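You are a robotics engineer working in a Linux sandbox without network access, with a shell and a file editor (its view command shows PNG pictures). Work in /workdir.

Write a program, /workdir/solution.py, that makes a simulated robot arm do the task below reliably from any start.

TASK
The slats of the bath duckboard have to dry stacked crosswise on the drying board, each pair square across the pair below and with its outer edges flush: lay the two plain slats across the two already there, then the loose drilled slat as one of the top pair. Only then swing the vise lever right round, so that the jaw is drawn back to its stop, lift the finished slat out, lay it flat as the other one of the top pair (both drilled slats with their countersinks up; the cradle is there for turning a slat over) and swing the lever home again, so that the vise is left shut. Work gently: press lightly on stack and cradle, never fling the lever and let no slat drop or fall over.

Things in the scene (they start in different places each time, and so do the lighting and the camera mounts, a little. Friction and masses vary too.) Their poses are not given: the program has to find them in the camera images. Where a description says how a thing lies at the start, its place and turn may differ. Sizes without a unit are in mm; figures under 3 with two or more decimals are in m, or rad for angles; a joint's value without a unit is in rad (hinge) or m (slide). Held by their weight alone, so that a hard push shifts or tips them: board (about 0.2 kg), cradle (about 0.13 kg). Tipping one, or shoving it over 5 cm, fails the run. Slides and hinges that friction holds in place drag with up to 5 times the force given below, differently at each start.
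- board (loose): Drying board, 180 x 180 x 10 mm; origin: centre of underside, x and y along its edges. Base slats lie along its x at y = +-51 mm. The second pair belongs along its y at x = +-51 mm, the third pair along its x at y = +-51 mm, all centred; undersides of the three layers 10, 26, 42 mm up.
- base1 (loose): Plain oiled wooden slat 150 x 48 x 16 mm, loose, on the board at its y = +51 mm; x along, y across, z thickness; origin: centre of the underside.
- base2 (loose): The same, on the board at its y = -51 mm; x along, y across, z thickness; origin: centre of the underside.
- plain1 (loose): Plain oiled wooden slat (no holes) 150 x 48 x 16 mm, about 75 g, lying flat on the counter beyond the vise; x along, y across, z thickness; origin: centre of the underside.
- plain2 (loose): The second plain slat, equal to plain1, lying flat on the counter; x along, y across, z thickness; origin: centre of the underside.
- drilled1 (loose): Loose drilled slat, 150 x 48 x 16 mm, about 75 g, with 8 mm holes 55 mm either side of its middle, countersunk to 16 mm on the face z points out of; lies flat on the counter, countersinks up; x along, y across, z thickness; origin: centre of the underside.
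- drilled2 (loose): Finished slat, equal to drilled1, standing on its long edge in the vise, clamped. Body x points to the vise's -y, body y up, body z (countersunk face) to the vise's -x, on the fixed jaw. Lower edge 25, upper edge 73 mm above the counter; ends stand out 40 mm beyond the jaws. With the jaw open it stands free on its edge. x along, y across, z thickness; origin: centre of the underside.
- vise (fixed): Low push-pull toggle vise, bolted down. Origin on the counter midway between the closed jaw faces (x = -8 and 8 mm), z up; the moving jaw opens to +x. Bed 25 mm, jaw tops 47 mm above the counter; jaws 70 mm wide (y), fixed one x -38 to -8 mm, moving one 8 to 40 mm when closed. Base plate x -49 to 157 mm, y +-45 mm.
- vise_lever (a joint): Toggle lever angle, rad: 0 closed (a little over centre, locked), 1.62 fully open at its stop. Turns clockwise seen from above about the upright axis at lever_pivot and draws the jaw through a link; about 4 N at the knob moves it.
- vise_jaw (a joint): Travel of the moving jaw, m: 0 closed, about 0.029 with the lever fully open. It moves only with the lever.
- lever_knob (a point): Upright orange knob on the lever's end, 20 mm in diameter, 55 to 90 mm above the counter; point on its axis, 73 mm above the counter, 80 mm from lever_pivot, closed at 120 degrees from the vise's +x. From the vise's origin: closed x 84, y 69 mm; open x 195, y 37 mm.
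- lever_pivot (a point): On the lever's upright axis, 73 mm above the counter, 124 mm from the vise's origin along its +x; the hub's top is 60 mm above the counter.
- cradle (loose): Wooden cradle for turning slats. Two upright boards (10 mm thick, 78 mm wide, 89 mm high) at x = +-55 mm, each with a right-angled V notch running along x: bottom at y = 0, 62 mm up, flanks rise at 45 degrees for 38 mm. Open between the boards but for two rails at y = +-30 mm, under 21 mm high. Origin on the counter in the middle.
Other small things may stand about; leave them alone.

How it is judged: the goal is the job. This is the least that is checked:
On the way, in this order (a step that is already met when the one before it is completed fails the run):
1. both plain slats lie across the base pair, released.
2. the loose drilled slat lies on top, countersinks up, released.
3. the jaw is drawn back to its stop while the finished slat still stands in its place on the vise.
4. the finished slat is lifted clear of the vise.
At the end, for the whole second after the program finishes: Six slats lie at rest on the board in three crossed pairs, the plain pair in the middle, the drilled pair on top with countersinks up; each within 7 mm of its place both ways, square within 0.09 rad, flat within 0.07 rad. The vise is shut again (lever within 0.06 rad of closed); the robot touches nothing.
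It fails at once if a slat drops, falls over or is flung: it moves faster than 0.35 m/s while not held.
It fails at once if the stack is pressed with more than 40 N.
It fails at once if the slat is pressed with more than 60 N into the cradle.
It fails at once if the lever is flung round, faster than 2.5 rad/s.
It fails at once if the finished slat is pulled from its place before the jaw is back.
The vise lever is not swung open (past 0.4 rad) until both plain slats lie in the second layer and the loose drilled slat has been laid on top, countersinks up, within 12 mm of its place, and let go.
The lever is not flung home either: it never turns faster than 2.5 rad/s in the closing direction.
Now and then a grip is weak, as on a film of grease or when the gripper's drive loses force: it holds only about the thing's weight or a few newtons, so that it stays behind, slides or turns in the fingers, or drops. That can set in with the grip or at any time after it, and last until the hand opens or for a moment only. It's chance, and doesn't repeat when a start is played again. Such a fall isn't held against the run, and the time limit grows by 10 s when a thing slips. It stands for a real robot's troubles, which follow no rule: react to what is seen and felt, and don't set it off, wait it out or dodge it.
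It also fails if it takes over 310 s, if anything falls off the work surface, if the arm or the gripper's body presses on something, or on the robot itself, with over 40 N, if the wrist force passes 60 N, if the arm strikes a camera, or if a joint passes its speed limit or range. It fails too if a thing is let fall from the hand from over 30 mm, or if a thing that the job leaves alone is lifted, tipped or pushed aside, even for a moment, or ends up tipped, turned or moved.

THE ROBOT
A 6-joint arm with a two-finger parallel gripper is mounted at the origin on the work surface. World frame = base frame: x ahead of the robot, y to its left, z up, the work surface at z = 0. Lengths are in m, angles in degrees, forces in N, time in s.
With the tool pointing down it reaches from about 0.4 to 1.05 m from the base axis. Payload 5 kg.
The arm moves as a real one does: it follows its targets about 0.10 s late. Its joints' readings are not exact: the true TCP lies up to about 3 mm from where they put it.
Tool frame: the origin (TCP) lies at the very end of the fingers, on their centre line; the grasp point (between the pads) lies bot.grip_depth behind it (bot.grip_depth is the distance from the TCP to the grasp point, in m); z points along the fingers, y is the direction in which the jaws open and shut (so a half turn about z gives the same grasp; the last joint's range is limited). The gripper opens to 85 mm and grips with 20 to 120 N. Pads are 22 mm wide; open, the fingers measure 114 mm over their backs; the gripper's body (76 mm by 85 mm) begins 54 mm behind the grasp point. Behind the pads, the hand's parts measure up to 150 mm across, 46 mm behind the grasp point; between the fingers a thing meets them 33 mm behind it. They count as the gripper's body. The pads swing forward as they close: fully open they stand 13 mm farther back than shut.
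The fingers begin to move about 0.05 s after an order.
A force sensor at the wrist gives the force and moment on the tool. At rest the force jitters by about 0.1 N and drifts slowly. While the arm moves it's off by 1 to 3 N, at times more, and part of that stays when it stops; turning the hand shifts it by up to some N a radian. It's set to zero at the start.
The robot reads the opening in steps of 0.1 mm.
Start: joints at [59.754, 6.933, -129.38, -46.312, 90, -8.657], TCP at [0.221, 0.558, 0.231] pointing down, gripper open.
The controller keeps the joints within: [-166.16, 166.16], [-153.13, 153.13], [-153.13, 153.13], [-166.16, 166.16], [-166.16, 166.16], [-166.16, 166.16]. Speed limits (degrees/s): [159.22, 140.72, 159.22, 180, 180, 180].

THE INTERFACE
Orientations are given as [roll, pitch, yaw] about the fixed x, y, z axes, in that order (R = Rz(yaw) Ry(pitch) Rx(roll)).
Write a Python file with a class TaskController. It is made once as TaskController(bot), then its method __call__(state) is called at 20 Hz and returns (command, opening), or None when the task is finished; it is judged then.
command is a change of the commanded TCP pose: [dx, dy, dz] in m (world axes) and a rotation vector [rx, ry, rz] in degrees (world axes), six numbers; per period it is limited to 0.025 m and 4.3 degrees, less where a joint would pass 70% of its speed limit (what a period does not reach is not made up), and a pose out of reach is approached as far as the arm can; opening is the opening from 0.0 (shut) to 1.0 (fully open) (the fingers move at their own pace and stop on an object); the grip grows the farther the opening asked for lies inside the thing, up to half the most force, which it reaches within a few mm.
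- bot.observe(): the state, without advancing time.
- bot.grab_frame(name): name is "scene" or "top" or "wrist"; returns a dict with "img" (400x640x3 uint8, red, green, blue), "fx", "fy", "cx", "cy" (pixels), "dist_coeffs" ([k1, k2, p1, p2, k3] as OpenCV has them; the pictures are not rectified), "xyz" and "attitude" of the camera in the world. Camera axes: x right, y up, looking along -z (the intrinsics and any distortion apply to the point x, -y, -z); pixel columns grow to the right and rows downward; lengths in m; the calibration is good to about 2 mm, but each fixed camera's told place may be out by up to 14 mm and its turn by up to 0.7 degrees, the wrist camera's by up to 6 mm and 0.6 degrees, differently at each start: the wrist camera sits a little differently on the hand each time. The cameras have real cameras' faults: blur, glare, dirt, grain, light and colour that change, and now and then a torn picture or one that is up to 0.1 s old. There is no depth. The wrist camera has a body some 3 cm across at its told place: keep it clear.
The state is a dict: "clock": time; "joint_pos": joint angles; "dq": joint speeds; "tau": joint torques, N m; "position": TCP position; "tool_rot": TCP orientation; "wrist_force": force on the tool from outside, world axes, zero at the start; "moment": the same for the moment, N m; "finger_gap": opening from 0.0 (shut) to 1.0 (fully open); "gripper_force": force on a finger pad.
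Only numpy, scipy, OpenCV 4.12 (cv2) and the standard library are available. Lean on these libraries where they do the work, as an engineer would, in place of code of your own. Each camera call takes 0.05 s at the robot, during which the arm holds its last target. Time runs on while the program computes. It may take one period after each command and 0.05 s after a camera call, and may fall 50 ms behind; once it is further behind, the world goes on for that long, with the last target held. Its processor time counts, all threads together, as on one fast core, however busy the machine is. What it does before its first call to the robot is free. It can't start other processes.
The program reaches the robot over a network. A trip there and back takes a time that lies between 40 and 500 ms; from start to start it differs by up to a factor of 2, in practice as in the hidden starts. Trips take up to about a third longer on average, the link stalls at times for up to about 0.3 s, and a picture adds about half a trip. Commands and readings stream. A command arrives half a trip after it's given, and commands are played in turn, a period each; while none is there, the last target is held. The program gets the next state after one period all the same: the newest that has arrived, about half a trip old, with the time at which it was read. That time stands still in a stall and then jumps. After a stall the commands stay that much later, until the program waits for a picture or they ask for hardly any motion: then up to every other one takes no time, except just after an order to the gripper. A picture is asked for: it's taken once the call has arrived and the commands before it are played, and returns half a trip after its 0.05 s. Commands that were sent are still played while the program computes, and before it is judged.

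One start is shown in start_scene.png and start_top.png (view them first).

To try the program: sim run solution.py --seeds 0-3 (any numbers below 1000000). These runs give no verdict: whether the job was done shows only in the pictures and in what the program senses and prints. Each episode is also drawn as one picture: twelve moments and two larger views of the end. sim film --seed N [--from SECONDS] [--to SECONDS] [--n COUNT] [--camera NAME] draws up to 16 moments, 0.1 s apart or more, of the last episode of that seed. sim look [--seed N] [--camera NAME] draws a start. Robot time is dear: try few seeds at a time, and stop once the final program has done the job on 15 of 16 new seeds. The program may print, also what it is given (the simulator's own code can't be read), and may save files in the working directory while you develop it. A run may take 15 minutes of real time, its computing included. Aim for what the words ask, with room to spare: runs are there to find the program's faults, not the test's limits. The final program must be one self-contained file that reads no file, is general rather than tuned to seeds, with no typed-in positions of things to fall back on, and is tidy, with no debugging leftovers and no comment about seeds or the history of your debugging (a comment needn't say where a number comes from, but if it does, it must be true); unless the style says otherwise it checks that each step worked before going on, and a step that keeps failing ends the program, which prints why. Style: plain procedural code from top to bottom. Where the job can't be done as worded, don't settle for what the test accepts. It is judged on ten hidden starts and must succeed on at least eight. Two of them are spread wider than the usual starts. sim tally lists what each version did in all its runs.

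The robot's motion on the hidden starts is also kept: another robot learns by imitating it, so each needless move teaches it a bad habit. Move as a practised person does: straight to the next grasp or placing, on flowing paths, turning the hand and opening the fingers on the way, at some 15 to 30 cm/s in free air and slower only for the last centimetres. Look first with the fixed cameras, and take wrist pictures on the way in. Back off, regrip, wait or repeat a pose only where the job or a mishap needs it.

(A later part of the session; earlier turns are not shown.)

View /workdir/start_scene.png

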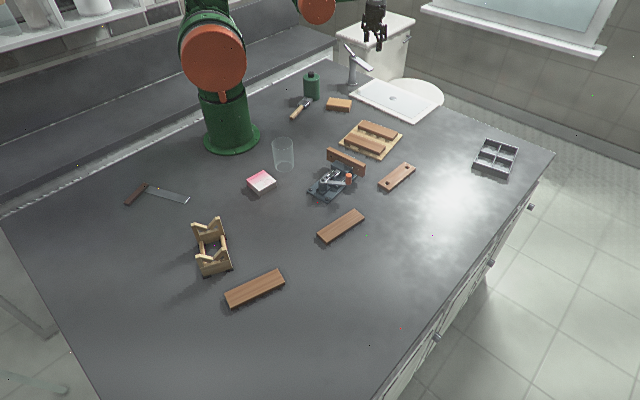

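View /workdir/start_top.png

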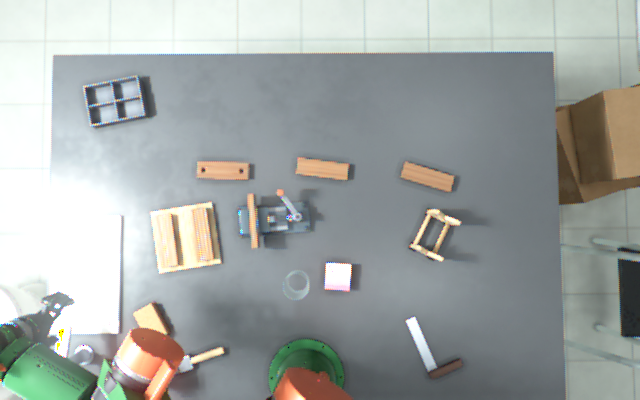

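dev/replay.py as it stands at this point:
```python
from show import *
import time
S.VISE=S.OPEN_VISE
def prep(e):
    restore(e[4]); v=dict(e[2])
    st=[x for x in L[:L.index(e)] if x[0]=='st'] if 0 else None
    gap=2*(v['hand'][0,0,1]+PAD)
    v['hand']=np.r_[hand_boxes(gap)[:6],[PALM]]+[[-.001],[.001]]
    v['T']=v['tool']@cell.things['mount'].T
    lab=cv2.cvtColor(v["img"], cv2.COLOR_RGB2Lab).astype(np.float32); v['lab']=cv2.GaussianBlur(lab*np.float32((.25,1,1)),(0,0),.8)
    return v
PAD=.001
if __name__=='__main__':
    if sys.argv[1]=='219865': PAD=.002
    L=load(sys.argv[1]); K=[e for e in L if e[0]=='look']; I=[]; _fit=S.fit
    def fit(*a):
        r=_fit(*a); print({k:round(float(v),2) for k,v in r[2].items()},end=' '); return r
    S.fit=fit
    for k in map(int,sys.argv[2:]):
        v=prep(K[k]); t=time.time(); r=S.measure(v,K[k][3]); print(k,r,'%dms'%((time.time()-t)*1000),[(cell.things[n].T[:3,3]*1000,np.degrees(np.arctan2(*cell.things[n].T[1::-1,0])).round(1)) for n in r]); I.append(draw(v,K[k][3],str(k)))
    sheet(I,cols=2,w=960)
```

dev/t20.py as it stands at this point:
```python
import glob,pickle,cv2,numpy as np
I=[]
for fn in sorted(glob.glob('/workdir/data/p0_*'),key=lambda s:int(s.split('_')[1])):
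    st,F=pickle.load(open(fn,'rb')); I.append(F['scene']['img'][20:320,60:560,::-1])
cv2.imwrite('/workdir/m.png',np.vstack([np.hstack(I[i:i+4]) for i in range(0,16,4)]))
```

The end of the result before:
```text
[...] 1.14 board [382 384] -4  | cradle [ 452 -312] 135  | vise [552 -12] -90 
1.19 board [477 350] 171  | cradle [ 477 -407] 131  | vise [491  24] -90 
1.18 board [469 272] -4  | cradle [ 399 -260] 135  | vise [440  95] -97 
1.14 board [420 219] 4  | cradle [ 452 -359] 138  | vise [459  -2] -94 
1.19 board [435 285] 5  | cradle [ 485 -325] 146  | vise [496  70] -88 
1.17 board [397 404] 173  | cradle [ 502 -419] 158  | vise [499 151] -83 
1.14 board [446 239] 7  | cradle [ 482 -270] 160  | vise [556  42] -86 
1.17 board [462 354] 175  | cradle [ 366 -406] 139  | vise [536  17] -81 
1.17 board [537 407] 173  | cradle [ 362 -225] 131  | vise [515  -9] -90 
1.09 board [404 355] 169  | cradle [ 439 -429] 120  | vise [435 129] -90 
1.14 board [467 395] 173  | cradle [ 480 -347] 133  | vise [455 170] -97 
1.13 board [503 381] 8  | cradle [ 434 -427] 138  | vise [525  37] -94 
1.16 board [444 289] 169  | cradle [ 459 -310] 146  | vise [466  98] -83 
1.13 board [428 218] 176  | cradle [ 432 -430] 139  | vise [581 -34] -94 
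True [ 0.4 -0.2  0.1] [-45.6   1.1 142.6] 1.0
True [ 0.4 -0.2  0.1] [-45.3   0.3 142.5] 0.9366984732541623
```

```bash
cd /workdir/dev; cat > t23.py <<'E'
from replay import *
rng=np.random.default_rng(1); U=rng.uniform
def dev(T):
    W=within_reach(T[None].copy())[0]; return np.degrees(Rotation.from_matrix(W[:3,:3].T@T[:3,:3]).magnitude()),arm_layout(W)[1]
n=0
for it in range(150):
    cell.things={}; cell.P=np.zeros((0,0)); believe('mount',pose((.07,-.015,-.14)),spread(.5,.4))
    b=(U(.35,.57),U(.19,.44)); c=(U(.33,.53),U(-.46,-.19)); v=(U(.40,.61),U(-.06,.2))
    if np.hypot(b[0]-v[0],b[1]-v[1])<.18 or c[1]-v[1]>-.23: continue
    n+=1
    believe('board',pose((*b,0),(0,0,U(-16,16))),spread(1,1),shape=BOARD); believe('cradle',pose((*c,0),(0,0,U(110,170))),spread(1,1),shape=CRADLE)
    vi=believe('vise',pose((*v,0),(0,0,U(-103,-77))),spread(1,1),shape=OPEN_VISE)
    s=believe("f", vi.T @ pose((0, 0, 0.049), (90, 0, -90)), spread(1, 1),shape=SLAT, drilled=True, side_known=True, slot=None)
    believe("knob", knob_pose(LEVER_OPEN), spread(1, 0.2), shape=KNOB)
    slot=sorted(slot_pair(3), key=lambda s: -np.linalg.norm((cell.things['board'].T @ s - vi.T)[:3, 3]))[1]
    cell.target=knob_grasp(LEVER_OPEN); out=[dev(knob_grasp(a)) for a in (LEVER_OPEN,LEVER_SHUT)]; info=[]
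    try:
      for k in range(2):
        T,w,g=plan_grasp('f',slot); G=inv(s.T)@T; info.append((int(G[0,3]*1000),int(np.degrees(np.arcsin(G[0,2]))),round(1000*clearance(T,g,obstacle_points('f')),1)))
        cell.target=T; s.T=inv(T)@s.T; s.held=True; P=put_pose('f',slot); V=viewpoint('f',slot,.06)
        out+=[dev(backed(T,.095)),dev(T),dev(V),dev(P)]; s.T=P@s.T; s.held=False; cell.target=backed(P,.045)
    except Stop as e: print('STOP',e)
    o=np.array(out)
    if o[[0,1,3,5,7,9],0].max()>.5 or o[:,1].min()<-.002: print(np.round(b,2),np.round(c,2),np.round(v,2),o[:,0].round(0),(o[:,1].min()*1000).round(),info)
print(n)
E
python3 t23.py
```

```text
[0.5 0.4] [ 0.4 -0.4] [0.4 0.1] [8. 0. 0. 0. 0. 0. 0. 0. 0. 0.] 0.0 [(0, 12, np.float64(7.4)), (0, 0, np.float64(26.2))]
[0.5 0.4] [ 0.4 -0.5] [0.4 0.1] [1. 0. 1. 0. 0. 0. 0. 0. 0. 0.] -0.0 [(0, 0, np.float64(8.3)), (0, 0, np.float64(26.2))]
[0.4 0.4] [ 0.5 -0.2] [0.4 0.2] [1. 0. 0. 0. 0. 0. 0. 0. 0. 0.] -0.0 [(0, 0, np.float64(8.3)), (0, 0, np.float64(26.2))]
105
```

```bash
cd /workdir; python3 -m pyflakes solution.py; md5sum solution.py | tee final.md5; sim run solution.py --seeds 100-107 2>&1 | tee f1.txt
```

```text
648b3825d2c0aaa211591fd812124ef1  solution.py
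seed 100: ran (78.25 s, 1.61 s of it while the program computed)
  peaks (forces smoothed over 0.04 s; joint_speed as a share of its limit): {'wrist_N': 36.78, 'joint_speed': 0.51}
  printed:
    done: six slats are stacked and the vise is shut
seed 101: ran (77.6 s, 1.52 s of it while the program computed)
  peaks (forces smoothed over 0.04 s; joint_speed as a share of its limit): {'wrist_N': 34.85, 'joint_speed': 0.52}
  printed:
    done: six slats are stacked and the vise is shut
seed 102: ran (81.13 s, 1.65 s of it while the program computed)
  peaks (forces smoothed over 0.04 s; joint_speed as a share of its limit): {'wrist_N': 30.07, 'joint_speed': 0.45}
  printed:
    done: six slats are stacked and the vise is shut
seed 103: ran (82.04 s, 1.93 s of it while the program computed)
  peaks (forces smoothed over 0.04 s; joint_speed as a share of its limit): {'wrist_N': 29.4, 'joint_speed': 0.5}
  printed:
    done: six slats are stacked and the vise is shut
seed 104: ran (82.08 s, 1.66 s of it while the program computed)
  peaks (forces smoothed over 0.04 s; joint_speed as a share of its limit): {'wrist_N': 33.16, 'joint_speed': 0.47}
  printed:
    done: six slats are stacked and the vise is shut
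seed 105: ran (81.37 s, 1.67 s of it while the program computed)
  peaks (forces smoothed over 0.04 s; joint_speed as a share of its limit): {'wrist_N': 33.89, 'joint_speed': 0.7}
  printed:
    done: six slats are stacked and the vise is shut
seed 106: ran (87.0 s, 1.71 s of it while the program computed)
  peaks (forces smoothed over 0.04 s; joint_speed as a share of its limit): {'wrist_N': 33.16, 'joint_speed': 0.46}
  printed:
    the grip on slat 1 is weak: letting go
    done: six slats are stacked and the vise is shut
seed 107: ran (82.23 s, 1.6 s of it while the program computed)
  peaks (forces smoothed over 0.04 s; joint_speed as a share of its limit): {'wrist_N': 29.29, 'joint_speed': 0.4}
  printed:
    done: six slats are stacked and the vise is shut
seed 100 drawn, picture: /workdir/pics/film_53_100.png
seed 101 drawn, picture: /workdir/pics/film_53_101.png
seed 102 drawn, picture: /workdir/pics/film_53_102.png
seed 103 drawn, picture: /workdir/pics/film_53_103.png
seed 104 drawn, picture: /workdir/pics/film_53_104.png
seed 105 drawn, picture: /workdir/pics/film_53_105.png
seed 106 drawn, picture: /workdir/pics/film_53_106.png
seed 107 drawn, picture: /workdir/pics/film_53_107.png
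8 run
```

```bash
cd /workdir; cat > dev/ends.py <<'E'
import sys,cv2,numpy as np,glob
I=[]
for s in sys.argv[1:]:
    f=max(glob.glob('/workdir/pics/film_*_%s.png'%s),key=lambda f:int(f.split('_')[1])); m=cv2.imread(f)[675:]
    a=cv2.resize(m[:,:600],(500,375)); b=cv2.resize(m[170:350,690:930],(500,375),interpolation=cv2.INTER_CUBIC)
    cv2.putText(a,s,(400,40),0,1.2,(0,255,255),2); I.append(np.hstack([a,b]))
cv2.imwrite('/workdir/m.png',np.vstack([np.hstack(I[i:i+2]) for i in range(0,len(I),2)]))
E
python3 dev/ends.py 100 101 102 103 104 105 106 107; sim tally | tail -2
```

View /workdir/m.png

```text
version 12, dev/logged.py: 4 runs, on seeds 23,33-35; peak wrist force 77 N, highest fall 78 mm, largest shift of a thing to be left alone 0 mm
version 13, solution.py as it stands: 8 runs, on seeds 100-107; peak wrist force 37 N, highest fall 0 mm, largest shift of a thing to be left alone 0 mm
```

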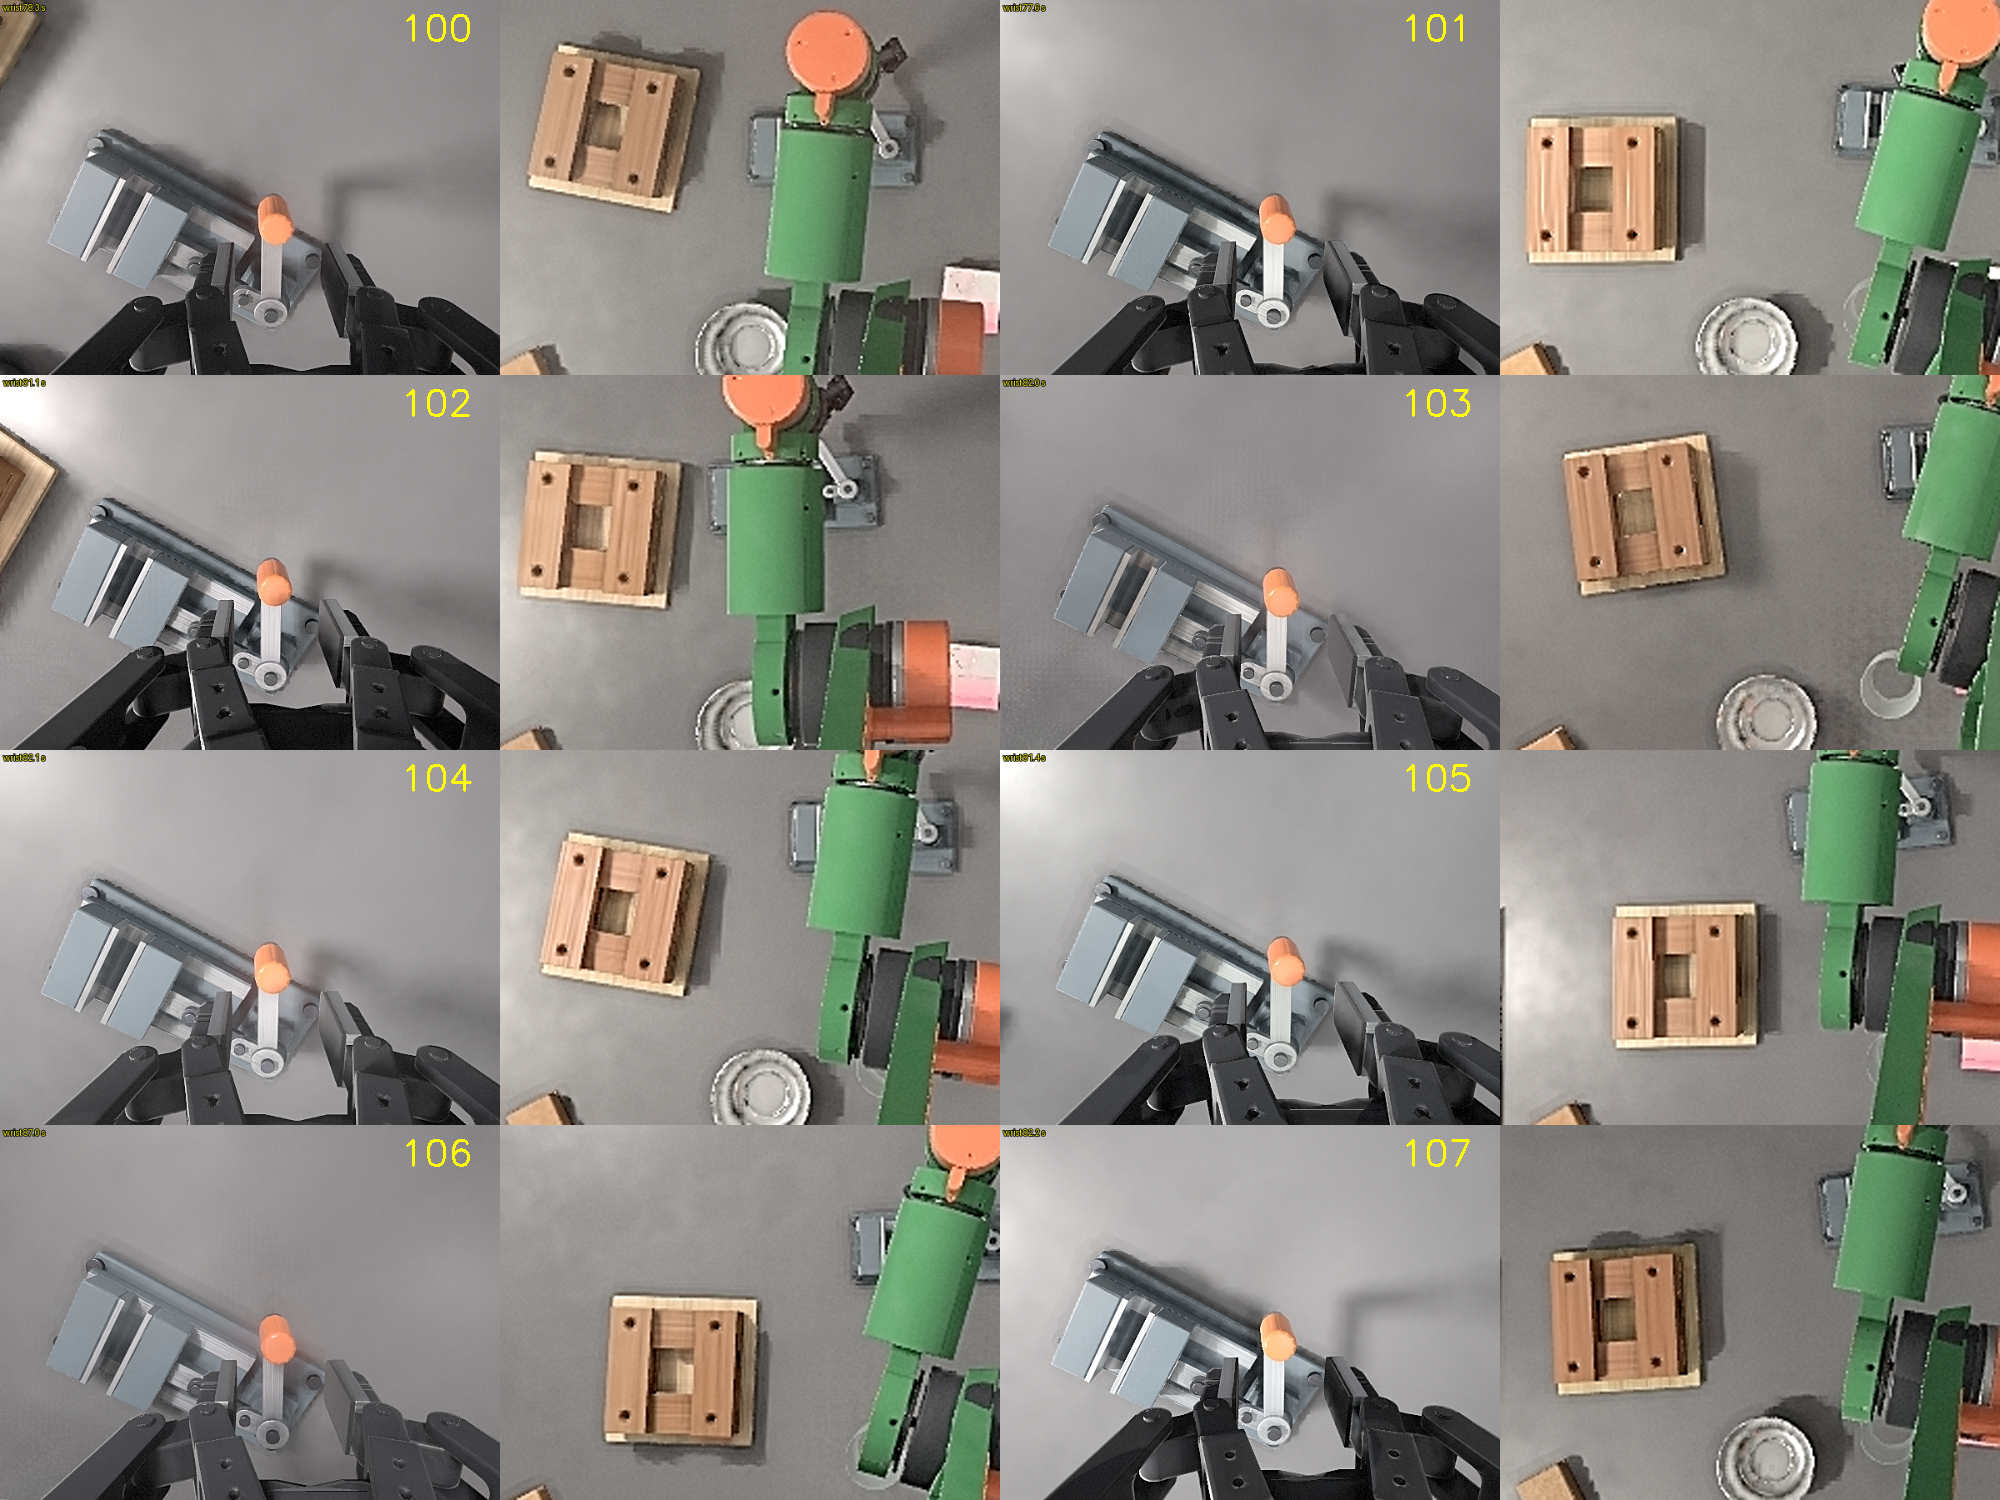

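```bash
cd /workdir; sim run solution.py --seeds 108-115 2>&1 | tee f2.txt | grep -v -e drawn -e printed | sed 's/peaks (.*): /peaks /'; python3 dev/ends.py 108 109 110 111 112 113 114 115; sim tally | tail -1
```

View /workdir/m.png

```text
seed 108: ran (80.68 s, 1.82 s of it while the program computed)
  peaks {'wrist_N': 32.63, 'joint_speed': 0.49}
    done: six slats are stacked and the vise is shut
seed 109: ran (81.29 s, 1.53 s of it while the program computed)
  peaks {'wrist_N': 31.02, 'joint_speed': 0.46}
    done: six slats are stacked and the vise is shut
seed 110: ran (82.05 s, 1.69 s of it while the program computed)
  peaks {'wrist_N': 33.87, 'joint_speed': 0.43}
    the grip on finished slat is weak: letting go
    done: six slats are stacked and the vise is shut
seed 111: ran (85.17 s, 1.83 s of it while the program computed)
  peaks {'wrist_N': 30.2, 'joint_speed': 0.7}
    done: six slats are stacked and the vise is shut
seed 112: ran (83.57 s, 1.62 s of it while the program computed)
  peaks {'wrist_N': 31.77, 'joint_speed': 0.51}
    done: six slats are stacked and the vise is shut
seed 113: ran (79.35 s, 1.68 s of it while the program computed)
  peaks {'wrist_N': 33.53, 'joint_speed': 0.48}
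    done: six slats are stacked and the vise is shut
seed 114: ran (84.33 s, 1.52 s of it while the program computed)
  peaks {'wrist_N': 27.96, 'joint_speed': 0.47}
    slat 2 is not where it should be: looking for it
    done: six slats are stacked and the vise is shut
seed 115: ran (78.81 s, 1.6 s of it while the program computed)
  peaks {'wrist_N': 31.0, 'joint_speed': 0.59}
    done: six slats are stacked and the vise is shut
8 run
version 13, solution.py as it stands: 16 runs, on seeds 100-115; peak wrist force 37 N, highest fall 0 mm, largest shift of a thing to be left alone 0 mm
```

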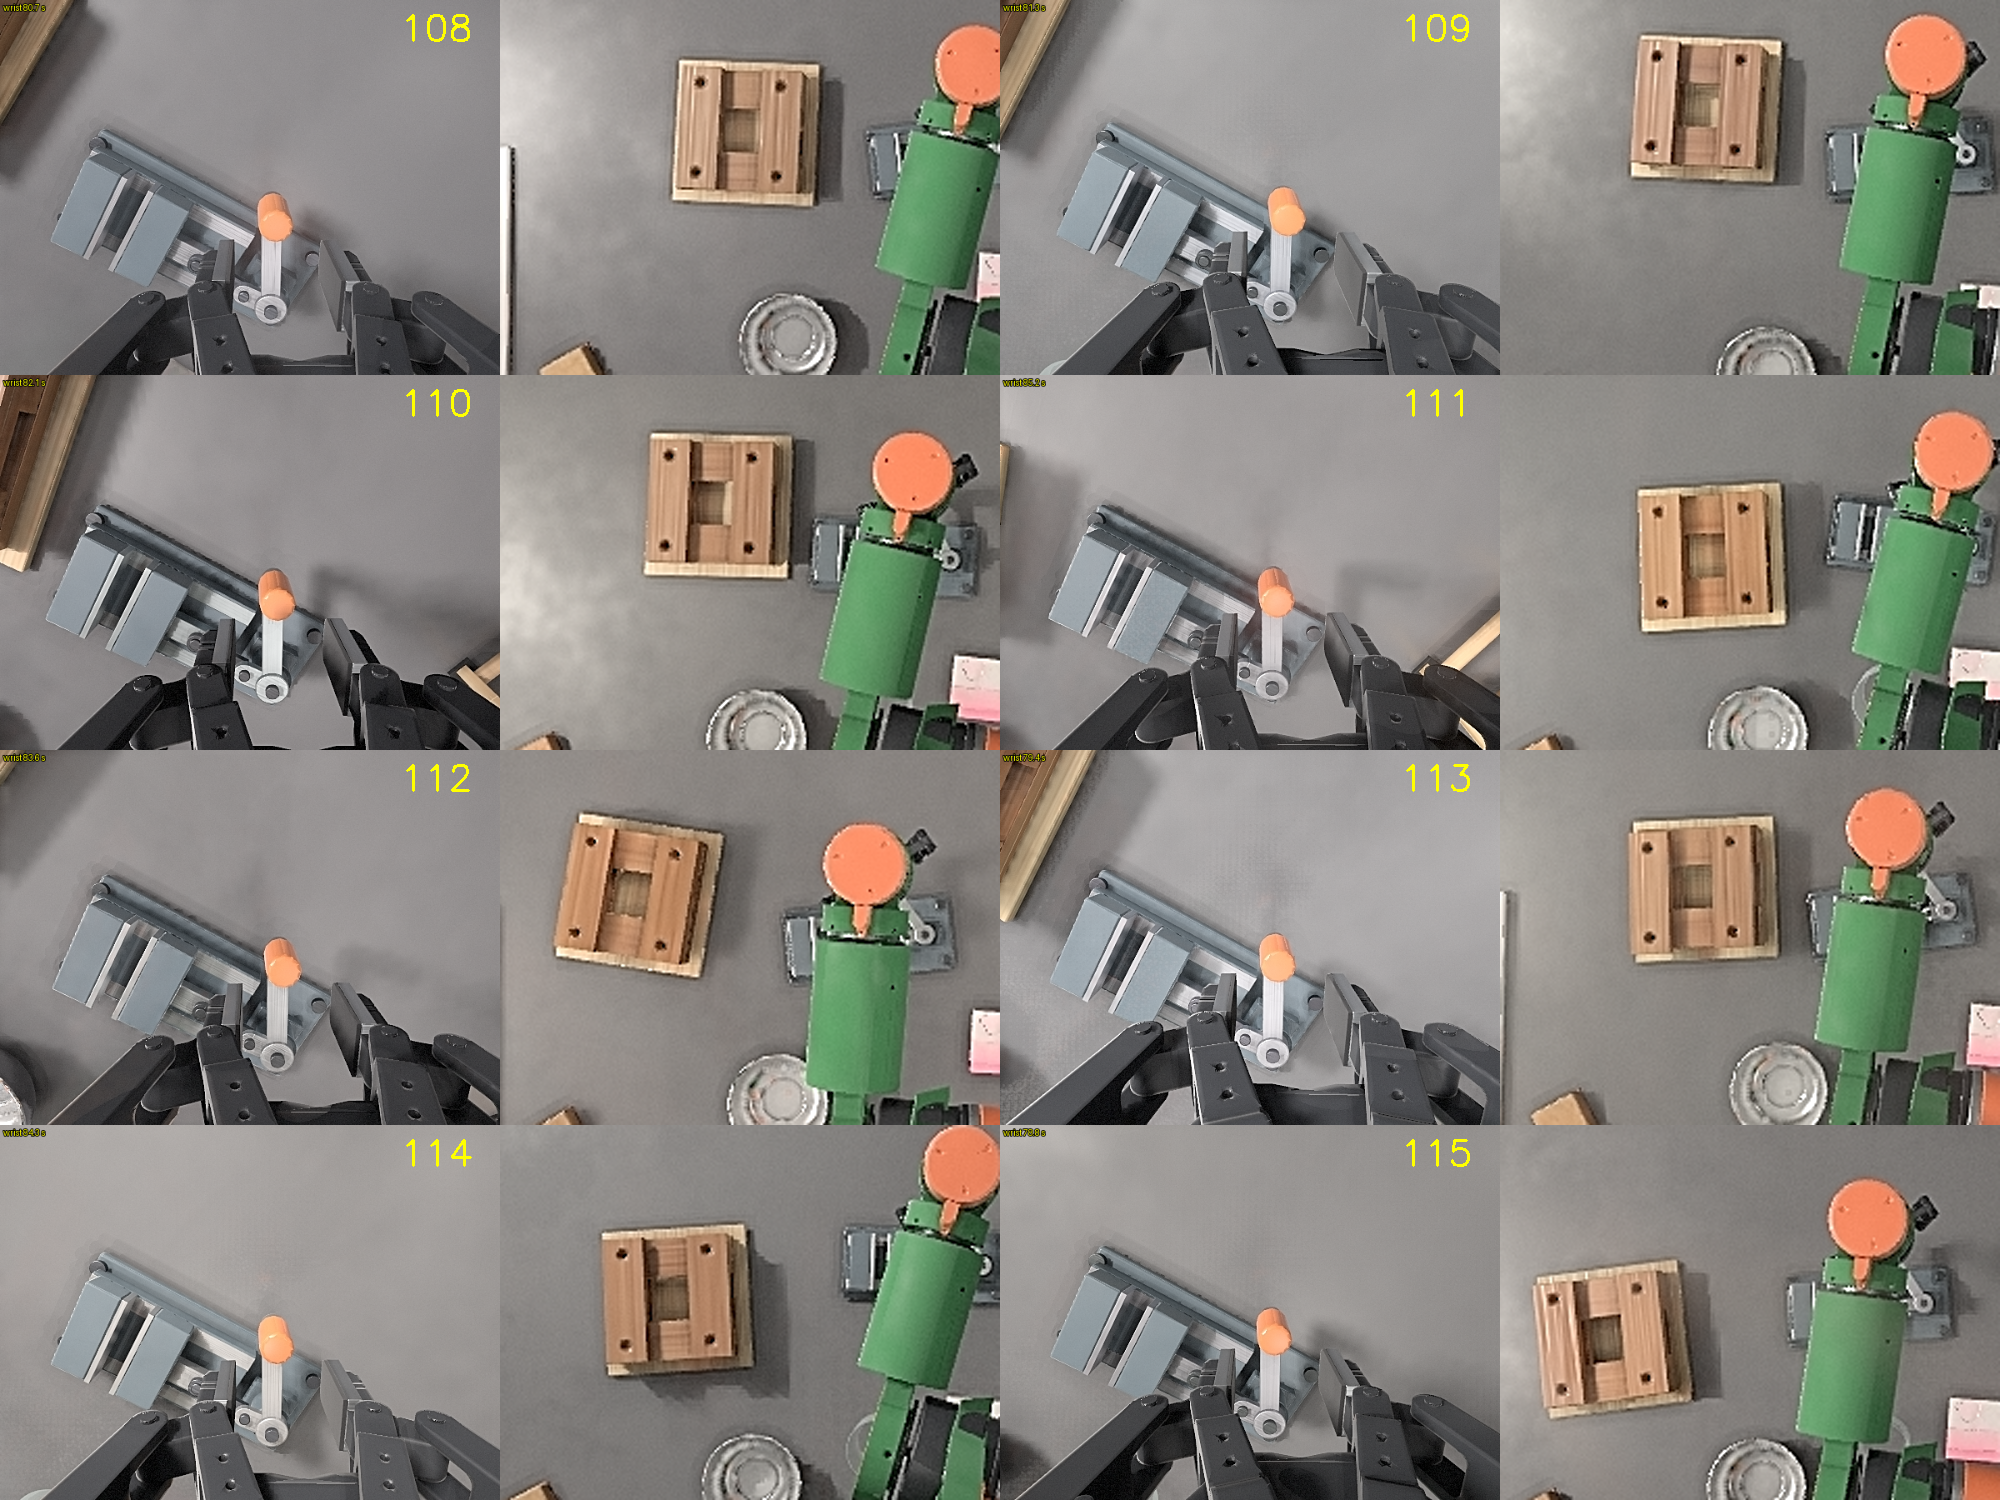

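```bash
cd /workdir; md5sum -c final.md5; grep -n -i -E "seed|debug|open\(|pickle|TODO" solution.py; grep -E "^(import|from)" solution.py; sim tally
```

```text
solution.py: OK
from itertools import product
from types import SimpleNamespace
import cv2
import numpy as np
from scipy.linalg import block_diag
from scipy.spatial import ConvexHull
from scipy.spatial.transform import Rotation
versions 1-1: 2 runs
version 2, dev/probe0.py: 14 runs, on seeds 3-16; peak wrist force 0 N, highest fall 0 mm, largest shift of a thing to be left alone 0 mm
version 3, dev/probe1.py: 2 runs, on seeds 4-5; peak wrist force 22 N, highest fall 0 mm, largest shift of a thing to be left alone 0 mm
version 4, dev/logged.py: 1 runs, on seeds 4; peak wrist force 60 N, highest fall 0 mm, largest shift of a thing to be left alone 0 mm
version 5, dev/logged.py: 3 runs, on seeds 4-6; peak wrist force 61 N, highest fall 0 mm, largest shift of a thing to be left alone 0 mm
version 6, dev/logged.py: 4 runs, on seeds 5,7-8,12; peak wrist force 32 N, highest fall 0 mm, largest shift of a thing to be left alone 0 mm
version 7, dev/logged.py: 4 runs, on seeds 7-8,12,16; peak wrist force 35 N, highest fall 1 mm, largest shift of a thing to be left alone 0 mm
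version 8, dev/logged.py: 1 runs, on seeds 20; peak wrist force 24 N, highest fall 34 mm, largest shift of a thing to be left alone 0 mm
version 9, dev/logged.py: 4 runs, on seeds 21-24; peak wrist force 57 N, highest fall 77 mm, largest shift of a thing to be left alone 0 mm
version 10, dev/logged.py: 4 runs, on seeds 6,30-32; peak wrist force 35 N, highest fall 0 mm, largest shift of a thing to be left alone 0 mm
version 11, dev/logged.py: 2 runs, on seeds 31-32; peak wrist force 32 N, highest fall 0 mm, largest shift of a thing to be left alone 0 mm
version 12, dev/logged.py: 4 runs, on seeds 23,33-35; peak wrist force 77 N, highest fall 78 mm, largest shift of a thing to be left alone 0 mm
version 13, solution.py as it stands: 16 runs, on seeds 100-115; peak wrist force 37 N, highest fall 0 mm, largest shift of a thing to be left alone 0 mm
```

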